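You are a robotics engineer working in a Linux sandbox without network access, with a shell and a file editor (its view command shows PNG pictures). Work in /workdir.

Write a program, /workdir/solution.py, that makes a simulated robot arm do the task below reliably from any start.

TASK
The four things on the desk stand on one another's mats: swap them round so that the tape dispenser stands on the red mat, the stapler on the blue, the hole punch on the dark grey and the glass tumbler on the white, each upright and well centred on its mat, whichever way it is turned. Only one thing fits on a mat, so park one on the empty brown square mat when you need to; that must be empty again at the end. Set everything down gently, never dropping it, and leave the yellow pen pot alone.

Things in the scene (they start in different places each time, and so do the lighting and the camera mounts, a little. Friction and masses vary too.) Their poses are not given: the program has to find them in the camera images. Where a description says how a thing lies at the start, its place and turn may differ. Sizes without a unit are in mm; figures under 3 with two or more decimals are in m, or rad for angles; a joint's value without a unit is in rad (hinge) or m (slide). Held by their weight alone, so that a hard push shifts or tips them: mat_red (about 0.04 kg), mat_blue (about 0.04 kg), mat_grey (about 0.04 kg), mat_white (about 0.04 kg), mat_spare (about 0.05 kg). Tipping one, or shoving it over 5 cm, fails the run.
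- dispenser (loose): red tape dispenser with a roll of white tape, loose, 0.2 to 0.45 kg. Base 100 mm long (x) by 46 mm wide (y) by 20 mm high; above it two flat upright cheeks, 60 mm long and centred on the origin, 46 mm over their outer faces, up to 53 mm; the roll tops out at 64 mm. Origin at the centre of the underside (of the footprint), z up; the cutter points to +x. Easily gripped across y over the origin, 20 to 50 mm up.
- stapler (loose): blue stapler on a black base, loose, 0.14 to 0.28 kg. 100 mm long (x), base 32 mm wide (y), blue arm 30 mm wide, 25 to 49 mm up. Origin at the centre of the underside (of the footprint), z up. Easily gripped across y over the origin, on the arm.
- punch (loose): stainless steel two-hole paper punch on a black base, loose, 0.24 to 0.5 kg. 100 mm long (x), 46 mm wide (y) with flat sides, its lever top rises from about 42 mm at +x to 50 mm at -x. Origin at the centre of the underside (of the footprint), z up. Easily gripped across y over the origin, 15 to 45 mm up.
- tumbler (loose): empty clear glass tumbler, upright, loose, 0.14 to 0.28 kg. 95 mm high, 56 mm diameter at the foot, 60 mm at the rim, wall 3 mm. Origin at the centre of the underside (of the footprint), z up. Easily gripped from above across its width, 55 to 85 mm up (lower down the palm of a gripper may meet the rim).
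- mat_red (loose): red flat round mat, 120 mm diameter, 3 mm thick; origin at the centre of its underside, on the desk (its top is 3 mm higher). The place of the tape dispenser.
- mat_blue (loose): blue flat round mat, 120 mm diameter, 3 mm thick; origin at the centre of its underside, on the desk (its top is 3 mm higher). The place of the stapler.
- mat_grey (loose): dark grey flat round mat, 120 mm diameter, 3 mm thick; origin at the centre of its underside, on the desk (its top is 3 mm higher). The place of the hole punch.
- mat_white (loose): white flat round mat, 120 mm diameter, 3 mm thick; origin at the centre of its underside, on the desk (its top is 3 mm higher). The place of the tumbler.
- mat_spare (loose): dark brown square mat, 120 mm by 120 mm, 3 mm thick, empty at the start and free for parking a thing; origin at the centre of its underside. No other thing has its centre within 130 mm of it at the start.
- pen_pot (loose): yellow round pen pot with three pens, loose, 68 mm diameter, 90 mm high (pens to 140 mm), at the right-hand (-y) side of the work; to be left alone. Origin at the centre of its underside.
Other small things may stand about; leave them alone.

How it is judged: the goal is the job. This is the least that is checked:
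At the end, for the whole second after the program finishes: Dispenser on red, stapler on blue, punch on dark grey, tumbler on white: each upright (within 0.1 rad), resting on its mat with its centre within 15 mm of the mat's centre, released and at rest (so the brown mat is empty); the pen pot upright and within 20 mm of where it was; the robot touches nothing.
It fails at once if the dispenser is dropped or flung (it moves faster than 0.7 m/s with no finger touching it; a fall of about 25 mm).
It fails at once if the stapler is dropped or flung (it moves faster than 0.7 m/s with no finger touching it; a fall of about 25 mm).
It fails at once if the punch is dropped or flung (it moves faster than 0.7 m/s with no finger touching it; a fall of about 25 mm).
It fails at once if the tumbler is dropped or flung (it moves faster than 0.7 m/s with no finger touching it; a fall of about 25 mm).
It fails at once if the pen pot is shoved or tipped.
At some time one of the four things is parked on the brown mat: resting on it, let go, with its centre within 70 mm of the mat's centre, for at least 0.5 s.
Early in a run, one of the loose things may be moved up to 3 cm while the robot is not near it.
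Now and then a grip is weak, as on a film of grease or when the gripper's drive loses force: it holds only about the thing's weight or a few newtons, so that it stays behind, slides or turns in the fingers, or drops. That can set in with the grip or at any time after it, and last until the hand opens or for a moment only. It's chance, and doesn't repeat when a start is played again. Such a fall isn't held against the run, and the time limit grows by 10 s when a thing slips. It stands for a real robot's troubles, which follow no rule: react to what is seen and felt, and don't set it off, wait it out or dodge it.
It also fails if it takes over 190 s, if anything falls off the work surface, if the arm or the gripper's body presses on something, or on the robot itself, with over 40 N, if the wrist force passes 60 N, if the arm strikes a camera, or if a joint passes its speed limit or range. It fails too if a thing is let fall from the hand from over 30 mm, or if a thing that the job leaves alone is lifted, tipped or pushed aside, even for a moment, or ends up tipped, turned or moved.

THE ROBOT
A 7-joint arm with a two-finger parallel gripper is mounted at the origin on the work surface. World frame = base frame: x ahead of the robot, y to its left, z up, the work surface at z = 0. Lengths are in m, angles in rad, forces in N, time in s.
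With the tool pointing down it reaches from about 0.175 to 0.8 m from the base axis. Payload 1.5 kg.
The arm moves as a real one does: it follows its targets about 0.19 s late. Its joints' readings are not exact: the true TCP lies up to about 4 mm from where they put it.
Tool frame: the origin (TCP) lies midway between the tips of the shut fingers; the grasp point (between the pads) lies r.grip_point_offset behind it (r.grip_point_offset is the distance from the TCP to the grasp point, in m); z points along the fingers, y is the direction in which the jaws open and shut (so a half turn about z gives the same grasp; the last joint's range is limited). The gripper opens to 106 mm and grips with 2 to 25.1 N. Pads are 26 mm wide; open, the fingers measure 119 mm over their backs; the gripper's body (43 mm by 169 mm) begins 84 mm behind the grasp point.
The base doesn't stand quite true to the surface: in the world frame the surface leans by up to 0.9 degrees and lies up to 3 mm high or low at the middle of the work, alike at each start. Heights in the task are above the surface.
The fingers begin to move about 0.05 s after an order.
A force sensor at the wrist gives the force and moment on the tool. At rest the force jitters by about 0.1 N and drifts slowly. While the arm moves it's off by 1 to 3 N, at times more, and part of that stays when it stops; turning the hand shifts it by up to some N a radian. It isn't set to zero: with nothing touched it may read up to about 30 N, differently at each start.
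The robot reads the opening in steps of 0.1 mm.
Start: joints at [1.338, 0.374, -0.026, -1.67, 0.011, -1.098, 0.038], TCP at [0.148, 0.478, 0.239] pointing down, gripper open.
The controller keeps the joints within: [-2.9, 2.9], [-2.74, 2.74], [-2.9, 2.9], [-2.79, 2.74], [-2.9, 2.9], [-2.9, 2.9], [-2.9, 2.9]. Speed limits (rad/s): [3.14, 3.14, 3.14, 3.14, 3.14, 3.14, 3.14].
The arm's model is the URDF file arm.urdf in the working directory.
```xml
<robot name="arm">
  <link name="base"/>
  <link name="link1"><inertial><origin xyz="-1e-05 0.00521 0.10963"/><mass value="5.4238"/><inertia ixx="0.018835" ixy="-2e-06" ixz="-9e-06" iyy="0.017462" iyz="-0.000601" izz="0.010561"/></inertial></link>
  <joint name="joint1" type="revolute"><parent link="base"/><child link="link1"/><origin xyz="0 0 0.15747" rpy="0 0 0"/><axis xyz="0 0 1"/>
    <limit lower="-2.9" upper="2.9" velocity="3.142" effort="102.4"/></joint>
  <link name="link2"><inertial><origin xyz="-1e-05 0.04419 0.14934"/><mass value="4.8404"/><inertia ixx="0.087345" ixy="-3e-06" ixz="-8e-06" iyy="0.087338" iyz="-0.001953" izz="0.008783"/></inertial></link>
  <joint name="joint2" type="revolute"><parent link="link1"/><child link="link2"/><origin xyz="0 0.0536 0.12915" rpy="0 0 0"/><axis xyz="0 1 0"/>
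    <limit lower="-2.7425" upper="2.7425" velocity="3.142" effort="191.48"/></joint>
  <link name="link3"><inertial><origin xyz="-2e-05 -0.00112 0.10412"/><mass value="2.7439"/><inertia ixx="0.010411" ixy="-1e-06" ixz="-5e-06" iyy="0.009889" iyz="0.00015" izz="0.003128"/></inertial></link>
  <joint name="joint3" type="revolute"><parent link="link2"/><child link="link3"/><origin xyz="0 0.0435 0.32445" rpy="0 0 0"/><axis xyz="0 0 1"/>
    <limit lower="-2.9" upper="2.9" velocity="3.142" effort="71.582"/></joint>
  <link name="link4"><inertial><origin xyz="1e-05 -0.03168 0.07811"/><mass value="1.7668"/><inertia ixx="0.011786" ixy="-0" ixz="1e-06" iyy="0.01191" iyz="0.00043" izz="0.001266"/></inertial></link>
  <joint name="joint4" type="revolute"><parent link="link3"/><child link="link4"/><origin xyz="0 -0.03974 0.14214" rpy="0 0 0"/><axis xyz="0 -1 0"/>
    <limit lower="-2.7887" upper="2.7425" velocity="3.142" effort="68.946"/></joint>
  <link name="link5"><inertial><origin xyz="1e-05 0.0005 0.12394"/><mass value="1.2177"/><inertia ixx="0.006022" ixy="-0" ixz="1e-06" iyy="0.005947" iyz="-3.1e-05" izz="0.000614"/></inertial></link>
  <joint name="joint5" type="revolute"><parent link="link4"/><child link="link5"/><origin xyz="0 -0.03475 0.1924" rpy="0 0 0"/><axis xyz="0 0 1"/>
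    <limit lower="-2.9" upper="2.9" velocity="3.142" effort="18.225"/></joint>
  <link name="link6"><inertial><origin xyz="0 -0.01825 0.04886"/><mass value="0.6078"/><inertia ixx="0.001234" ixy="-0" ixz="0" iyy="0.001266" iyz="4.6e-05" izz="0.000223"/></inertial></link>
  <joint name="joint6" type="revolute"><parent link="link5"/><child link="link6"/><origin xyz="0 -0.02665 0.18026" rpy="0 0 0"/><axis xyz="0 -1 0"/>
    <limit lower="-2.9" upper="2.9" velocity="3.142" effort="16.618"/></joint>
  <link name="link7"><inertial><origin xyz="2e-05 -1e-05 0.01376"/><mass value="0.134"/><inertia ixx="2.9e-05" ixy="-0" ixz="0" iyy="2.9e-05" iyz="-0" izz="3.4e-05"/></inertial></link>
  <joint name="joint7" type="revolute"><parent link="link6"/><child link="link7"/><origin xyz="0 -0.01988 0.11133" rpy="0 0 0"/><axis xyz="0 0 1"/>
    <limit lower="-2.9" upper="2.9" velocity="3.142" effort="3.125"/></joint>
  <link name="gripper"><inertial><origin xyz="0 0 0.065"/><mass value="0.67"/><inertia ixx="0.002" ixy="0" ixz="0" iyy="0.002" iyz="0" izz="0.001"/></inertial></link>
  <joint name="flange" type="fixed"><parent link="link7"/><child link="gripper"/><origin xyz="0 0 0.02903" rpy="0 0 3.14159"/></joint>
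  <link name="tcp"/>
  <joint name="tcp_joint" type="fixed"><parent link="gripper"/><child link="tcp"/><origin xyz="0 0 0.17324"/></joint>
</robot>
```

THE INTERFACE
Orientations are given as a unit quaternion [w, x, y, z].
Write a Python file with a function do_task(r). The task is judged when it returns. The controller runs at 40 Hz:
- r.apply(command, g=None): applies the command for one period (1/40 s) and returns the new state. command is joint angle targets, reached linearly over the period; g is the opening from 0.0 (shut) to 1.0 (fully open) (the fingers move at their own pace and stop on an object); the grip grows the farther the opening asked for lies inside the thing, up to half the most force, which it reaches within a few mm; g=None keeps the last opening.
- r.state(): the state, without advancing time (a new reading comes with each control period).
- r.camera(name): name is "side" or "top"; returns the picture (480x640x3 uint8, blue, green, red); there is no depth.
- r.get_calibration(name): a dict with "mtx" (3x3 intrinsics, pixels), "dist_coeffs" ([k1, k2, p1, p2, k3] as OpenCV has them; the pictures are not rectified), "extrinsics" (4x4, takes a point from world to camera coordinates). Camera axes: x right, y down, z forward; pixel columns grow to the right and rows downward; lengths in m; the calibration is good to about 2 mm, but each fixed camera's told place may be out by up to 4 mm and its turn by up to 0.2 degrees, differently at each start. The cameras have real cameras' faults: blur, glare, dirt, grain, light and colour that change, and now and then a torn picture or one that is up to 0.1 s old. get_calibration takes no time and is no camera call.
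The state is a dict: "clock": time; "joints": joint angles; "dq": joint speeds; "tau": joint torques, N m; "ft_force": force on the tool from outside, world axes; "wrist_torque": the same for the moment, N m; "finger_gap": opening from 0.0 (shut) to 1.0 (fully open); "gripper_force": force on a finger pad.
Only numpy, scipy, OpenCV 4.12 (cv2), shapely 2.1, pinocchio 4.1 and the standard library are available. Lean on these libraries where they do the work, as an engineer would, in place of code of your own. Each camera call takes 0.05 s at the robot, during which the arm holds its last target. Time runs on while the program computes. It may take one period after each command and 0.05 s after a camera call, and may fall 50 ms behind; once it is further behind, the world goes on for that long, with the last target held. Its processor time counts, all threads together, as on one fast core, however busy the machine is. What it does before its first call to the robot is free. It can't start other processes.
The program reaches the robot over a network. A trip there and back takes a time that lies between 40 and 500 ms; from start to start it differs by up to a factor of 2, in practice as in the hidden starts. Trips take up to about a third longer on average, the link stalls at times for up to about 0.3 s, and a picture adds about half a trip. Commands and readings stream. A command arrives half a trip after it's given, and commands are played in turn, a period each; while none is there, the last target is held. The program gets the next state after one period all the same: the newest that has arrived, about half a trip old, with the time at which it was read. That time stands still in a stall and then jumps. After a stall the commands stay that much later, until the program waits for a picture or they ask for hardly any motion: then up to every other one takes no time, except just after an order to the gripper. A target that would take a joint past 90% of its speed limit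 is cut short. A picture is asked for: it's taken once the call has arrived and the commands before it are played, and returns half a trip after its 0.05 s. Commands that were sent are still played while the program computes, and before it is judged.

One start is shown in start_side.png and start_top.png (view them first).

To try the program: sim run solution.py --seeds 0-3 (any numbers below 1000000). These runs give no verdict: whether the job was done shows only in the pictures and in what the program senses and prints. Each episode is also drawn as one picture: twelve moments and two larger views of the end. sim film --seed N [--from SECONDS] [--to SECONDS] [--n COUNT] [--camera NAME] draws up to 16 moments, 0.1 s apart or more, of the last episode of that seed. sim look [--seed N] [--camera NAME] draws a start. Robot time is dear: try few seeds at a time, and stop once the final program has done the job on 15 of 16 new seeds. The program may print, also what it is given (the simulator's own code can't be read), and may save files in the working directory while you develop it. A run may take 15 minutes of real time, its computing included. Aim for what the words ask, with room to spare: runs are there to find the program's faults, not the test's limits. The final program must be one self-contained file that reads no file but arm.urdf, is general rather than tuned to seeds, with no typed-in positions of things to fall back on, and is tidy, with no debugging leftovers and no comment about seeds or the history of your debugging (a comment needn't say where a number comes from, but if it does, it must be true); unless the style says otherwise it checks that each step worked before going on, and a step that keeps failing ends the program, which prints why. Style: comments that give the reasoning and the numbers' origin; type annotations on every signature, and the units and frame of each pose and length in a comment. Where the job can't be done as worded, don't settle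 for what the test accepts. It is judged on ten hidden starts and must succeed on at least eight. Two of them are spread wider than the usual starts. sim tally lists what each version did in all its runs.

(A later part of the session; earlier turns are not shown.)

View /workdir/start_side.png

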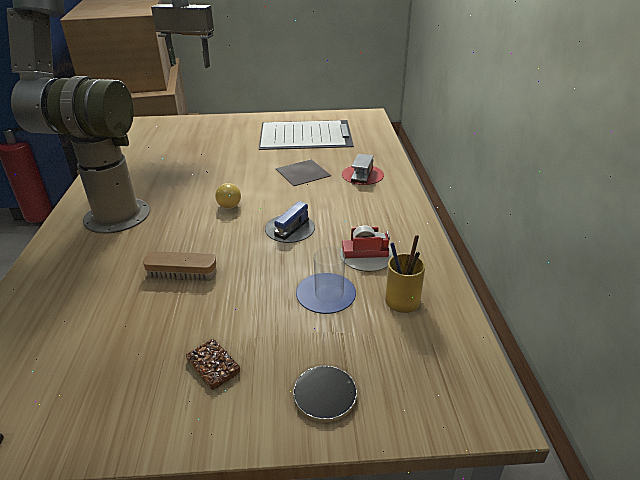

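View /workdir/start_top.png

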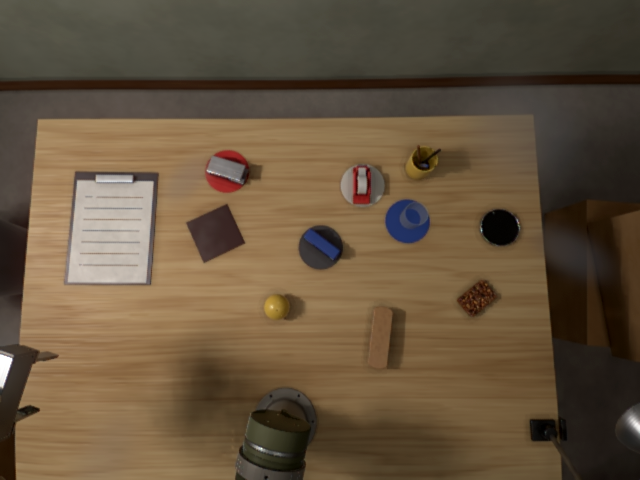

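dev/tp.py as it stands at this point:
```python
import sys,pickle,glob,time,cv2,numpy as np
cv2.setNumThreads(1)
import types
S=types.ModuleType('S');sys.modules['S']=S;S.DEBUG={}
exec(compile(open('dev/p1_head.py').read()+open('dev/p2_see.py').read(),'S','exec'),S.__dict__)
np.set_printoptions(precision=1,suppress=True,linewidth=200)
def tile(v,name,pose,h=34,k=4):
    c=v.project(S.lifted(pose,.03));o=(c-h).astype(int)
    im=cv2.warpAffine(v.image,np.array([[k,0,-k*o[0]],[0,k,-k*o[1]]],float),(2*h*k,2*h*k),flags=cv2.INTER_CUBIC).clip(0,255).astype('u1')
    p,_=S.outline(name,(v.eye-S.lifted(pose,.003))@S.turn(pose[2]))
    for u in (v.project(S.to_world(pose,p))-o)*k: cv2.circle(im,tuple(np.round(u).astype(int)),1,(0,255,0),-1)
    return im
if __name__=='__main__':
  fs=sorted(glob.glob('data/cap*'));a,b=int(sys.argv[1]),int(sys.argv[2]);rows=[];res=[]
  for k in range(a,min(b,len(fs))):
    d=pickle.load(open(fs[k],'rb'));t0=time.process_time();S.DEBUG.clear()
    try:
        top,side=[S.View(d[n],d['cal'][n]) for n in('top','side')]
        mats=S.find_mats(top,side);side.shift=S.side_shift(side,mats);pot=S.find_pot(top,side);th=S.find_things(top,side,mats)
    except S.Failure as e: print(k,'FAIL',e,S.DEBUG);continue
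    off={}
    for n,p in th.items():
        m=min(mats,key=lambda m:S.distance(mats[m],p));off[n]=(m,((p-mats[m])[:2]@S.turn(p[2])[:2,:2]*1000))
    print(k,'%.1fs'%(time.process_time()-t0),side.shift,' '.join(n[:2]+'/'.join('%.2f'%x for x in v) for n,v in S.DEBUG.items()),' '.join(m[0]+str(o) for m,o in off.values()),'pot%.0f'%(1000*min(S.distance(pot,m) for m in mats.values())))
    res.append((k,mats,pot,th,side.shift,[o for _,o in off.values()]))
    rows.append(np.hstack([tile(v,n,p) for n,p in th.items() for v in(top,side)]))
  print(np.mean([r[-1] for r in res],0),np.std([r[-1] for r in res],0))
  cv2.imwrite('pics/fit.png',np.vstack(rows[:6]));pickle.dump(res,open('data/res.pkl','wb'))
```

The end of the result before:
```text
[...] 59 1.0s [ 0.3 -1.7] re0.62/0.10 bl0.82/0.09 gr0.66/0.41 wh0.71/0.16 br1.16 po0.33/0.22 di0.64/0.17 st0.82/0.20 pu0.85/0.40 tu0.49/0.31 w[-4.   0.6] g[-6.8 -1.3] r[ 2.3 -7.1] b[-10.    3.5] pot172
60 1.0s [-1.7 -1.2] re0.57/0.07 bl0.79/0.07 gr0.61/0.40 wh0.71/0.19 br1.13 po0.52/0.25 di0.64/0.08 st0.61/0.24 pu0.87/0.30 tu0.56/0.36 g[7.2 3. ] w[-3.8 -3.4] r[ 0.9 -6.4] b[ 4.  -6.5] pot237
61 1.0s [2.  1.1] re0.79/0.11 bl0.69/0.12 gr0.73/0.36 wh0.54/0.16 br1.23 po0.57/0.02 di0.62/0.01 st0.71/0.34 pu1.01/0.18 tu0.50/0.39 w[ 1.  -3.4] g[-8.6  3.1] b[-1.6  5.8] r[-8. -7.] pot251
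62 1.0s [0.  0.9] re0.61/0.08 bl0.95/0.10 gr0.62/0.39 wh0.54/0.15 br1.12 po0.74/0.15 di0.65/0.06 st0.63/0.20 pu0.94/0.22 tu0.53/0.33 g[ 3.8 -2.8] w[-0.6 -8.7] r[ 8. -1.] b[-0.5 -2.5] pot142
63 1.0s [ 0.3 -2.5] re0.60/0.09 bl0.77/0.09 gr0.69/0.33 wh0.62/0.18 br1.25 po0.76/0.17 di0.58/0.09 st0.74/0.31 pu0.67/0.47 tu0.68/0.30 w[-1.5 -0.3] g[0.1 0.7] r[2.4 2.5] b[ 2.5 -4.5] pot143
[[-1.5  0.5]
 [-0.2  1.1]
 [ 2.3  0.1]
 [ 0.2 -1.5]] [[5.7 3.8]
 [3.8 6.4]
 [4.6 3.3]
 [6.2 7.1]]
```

```bash
cd /workdir; cat > dev/show.py <<'E'
from tp import *
fs=sorted(glob.glob('data/cap*'));res={r[0]:r for r in pickle.load(open('data/res.pkl','rb'))};rows=[]
for k in map(int,sys.argv[1:]):
    d=pickle.load(open(fs[k],'rb'));row=[]
    for n,(y0,x0) in (('top',(100,130)),('side',(120,150))):
        v=S.View(d[n],d['cal'][n]);K=2.5
        im=cv2.resize(v.image[y0:y0+200,x0:x0+360],None,fx=K,fy=K,interpolation=cv2.INTER_CUBIC).clip(0,255).astype('u1')
        if k in res:
            _,mats,pot,th,sh,_=res[k]
            if n=='side':v.shift=sh
            for name,pose in (mats|th|{'pot':pot}).items():
                p,_=S.outline(name,(v.eye-S.lifted(pose,.003))@S.turn(pose[2]))
                for u in ((v.project(S.to_world(pose,p))-[x0,y0]+.5)*K-.5): im[min(499,max(0,round(u[1]))),min(899,max(0,round(u[0])))]=(0,255,0)
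        row.append(cv2.putText(im,str(k),(10,30),0,1,(0,255,0),2))
    rows.append(np.hstack(row))
cv2.imwrite('pics/fit.png',np.vstack(rows))
E
python3 dev/show.py 26 38 39 33
```

View /workdir/pics/fit.png

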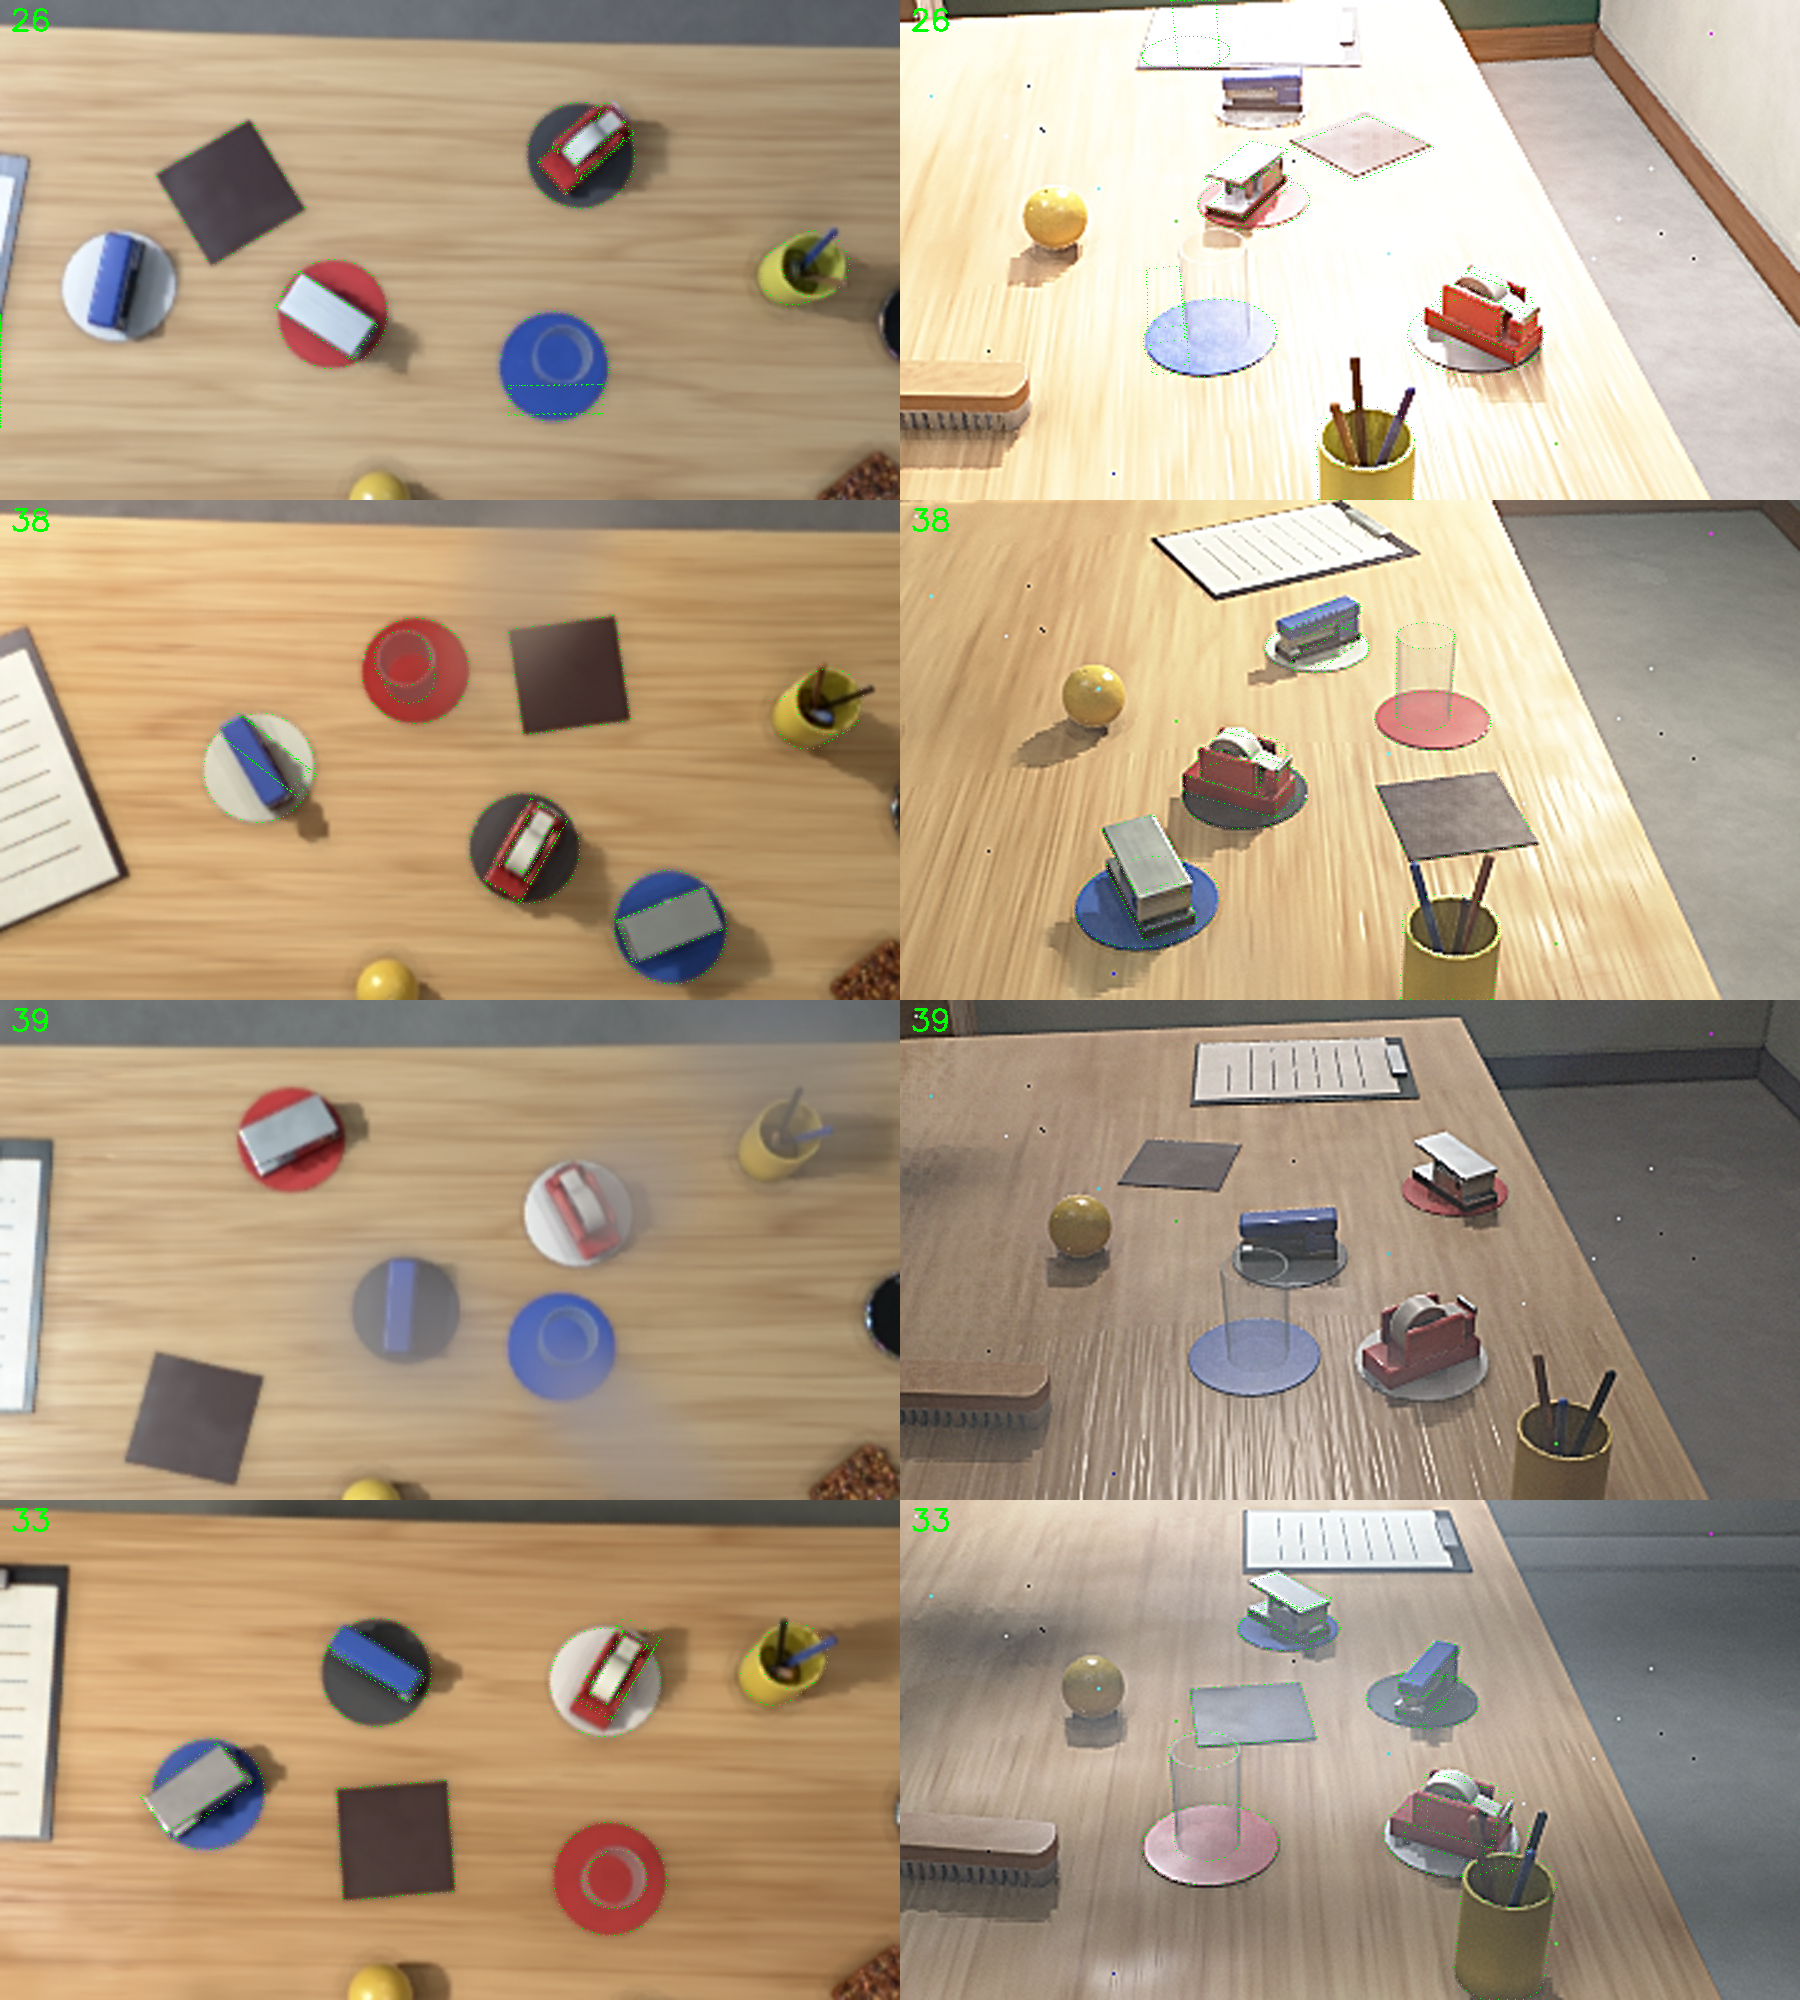

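```bash
cd /workdir; cat > dev/mean.py <<'E'
from tp import *
fs=sorted(glob.glob('data/cap*'));res=pickle.load(open('data/res.pkl','rb'))
acc={}
xs=np.arange(-65,65,.2)/1000
for k,mats,pot,th,sh,off in res:
    d=pickle.load(open(fs[k],'rb'));top,side=[S.View(d[n],d['cal'][n]) for n in('top','side')];side.shift=sh
    for (n,p),o in zip(th.items(),off):
        if n=='tumbler' or np.hypot(*o)>10: continue
        w=S.KINDS[n].grip_width/2
        X,Y=np.meshgrid(xs,np.arange(-35,35,.2)/1000);P=np.stack([X,Y,X*0+(.053 if n[0]=='d' else .047)],-1)
        acc.setdefault((n,0),[]).append(S.sample(top.image,top.project(S.to_world(p,P))))
        e=(side.eye-S.lifted(p,0))@S.turn(p[2])
        if abs(e[1])>1.0*abs(e[0]):
            X,Z=np.meshgrid(xs,np.arange(80,-10,-.2)/1000);P=np.stack([X,X*0+w*np.sign(e[1]),Z],-1)
            im=S.sample(side.image,side.project(S.to_world(p,P)))
            if n=='stapler' and im[270:320,100:220,0].mean()>im[270:320,430:550,0].mean(): im=im[:,::-1]
            acc.setdefault((n,1),[]).append(im)
cols=[]
for n in S.BLOCKS:
    a,b=[np.median(acc[n,i],0).clip(0,255).astype('u1') for i in (0,1)]
    for im in a,b:
        for x in range(-60,61,10): cv2.line(im,((x+65)*5,0),((x+65)*5,500),(0,160,0) if x else (0,0,0))
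    for z in range(0,80,10): cv2.line(b,(0,(80-z)*5),(650,(80-z)*5),(0,160,0))
    for y in range(-30,31,10): cv2.line(a,(0,(35+y)*5),(650,(35+y)*5),(0,160,0))
    cols.append(np.vstack([a,b]))
cv2.imwrite('pics/fit.png',np.hstack(cols))
E
python3 dev/mean.py
```

View /workdir/pics/fit.png

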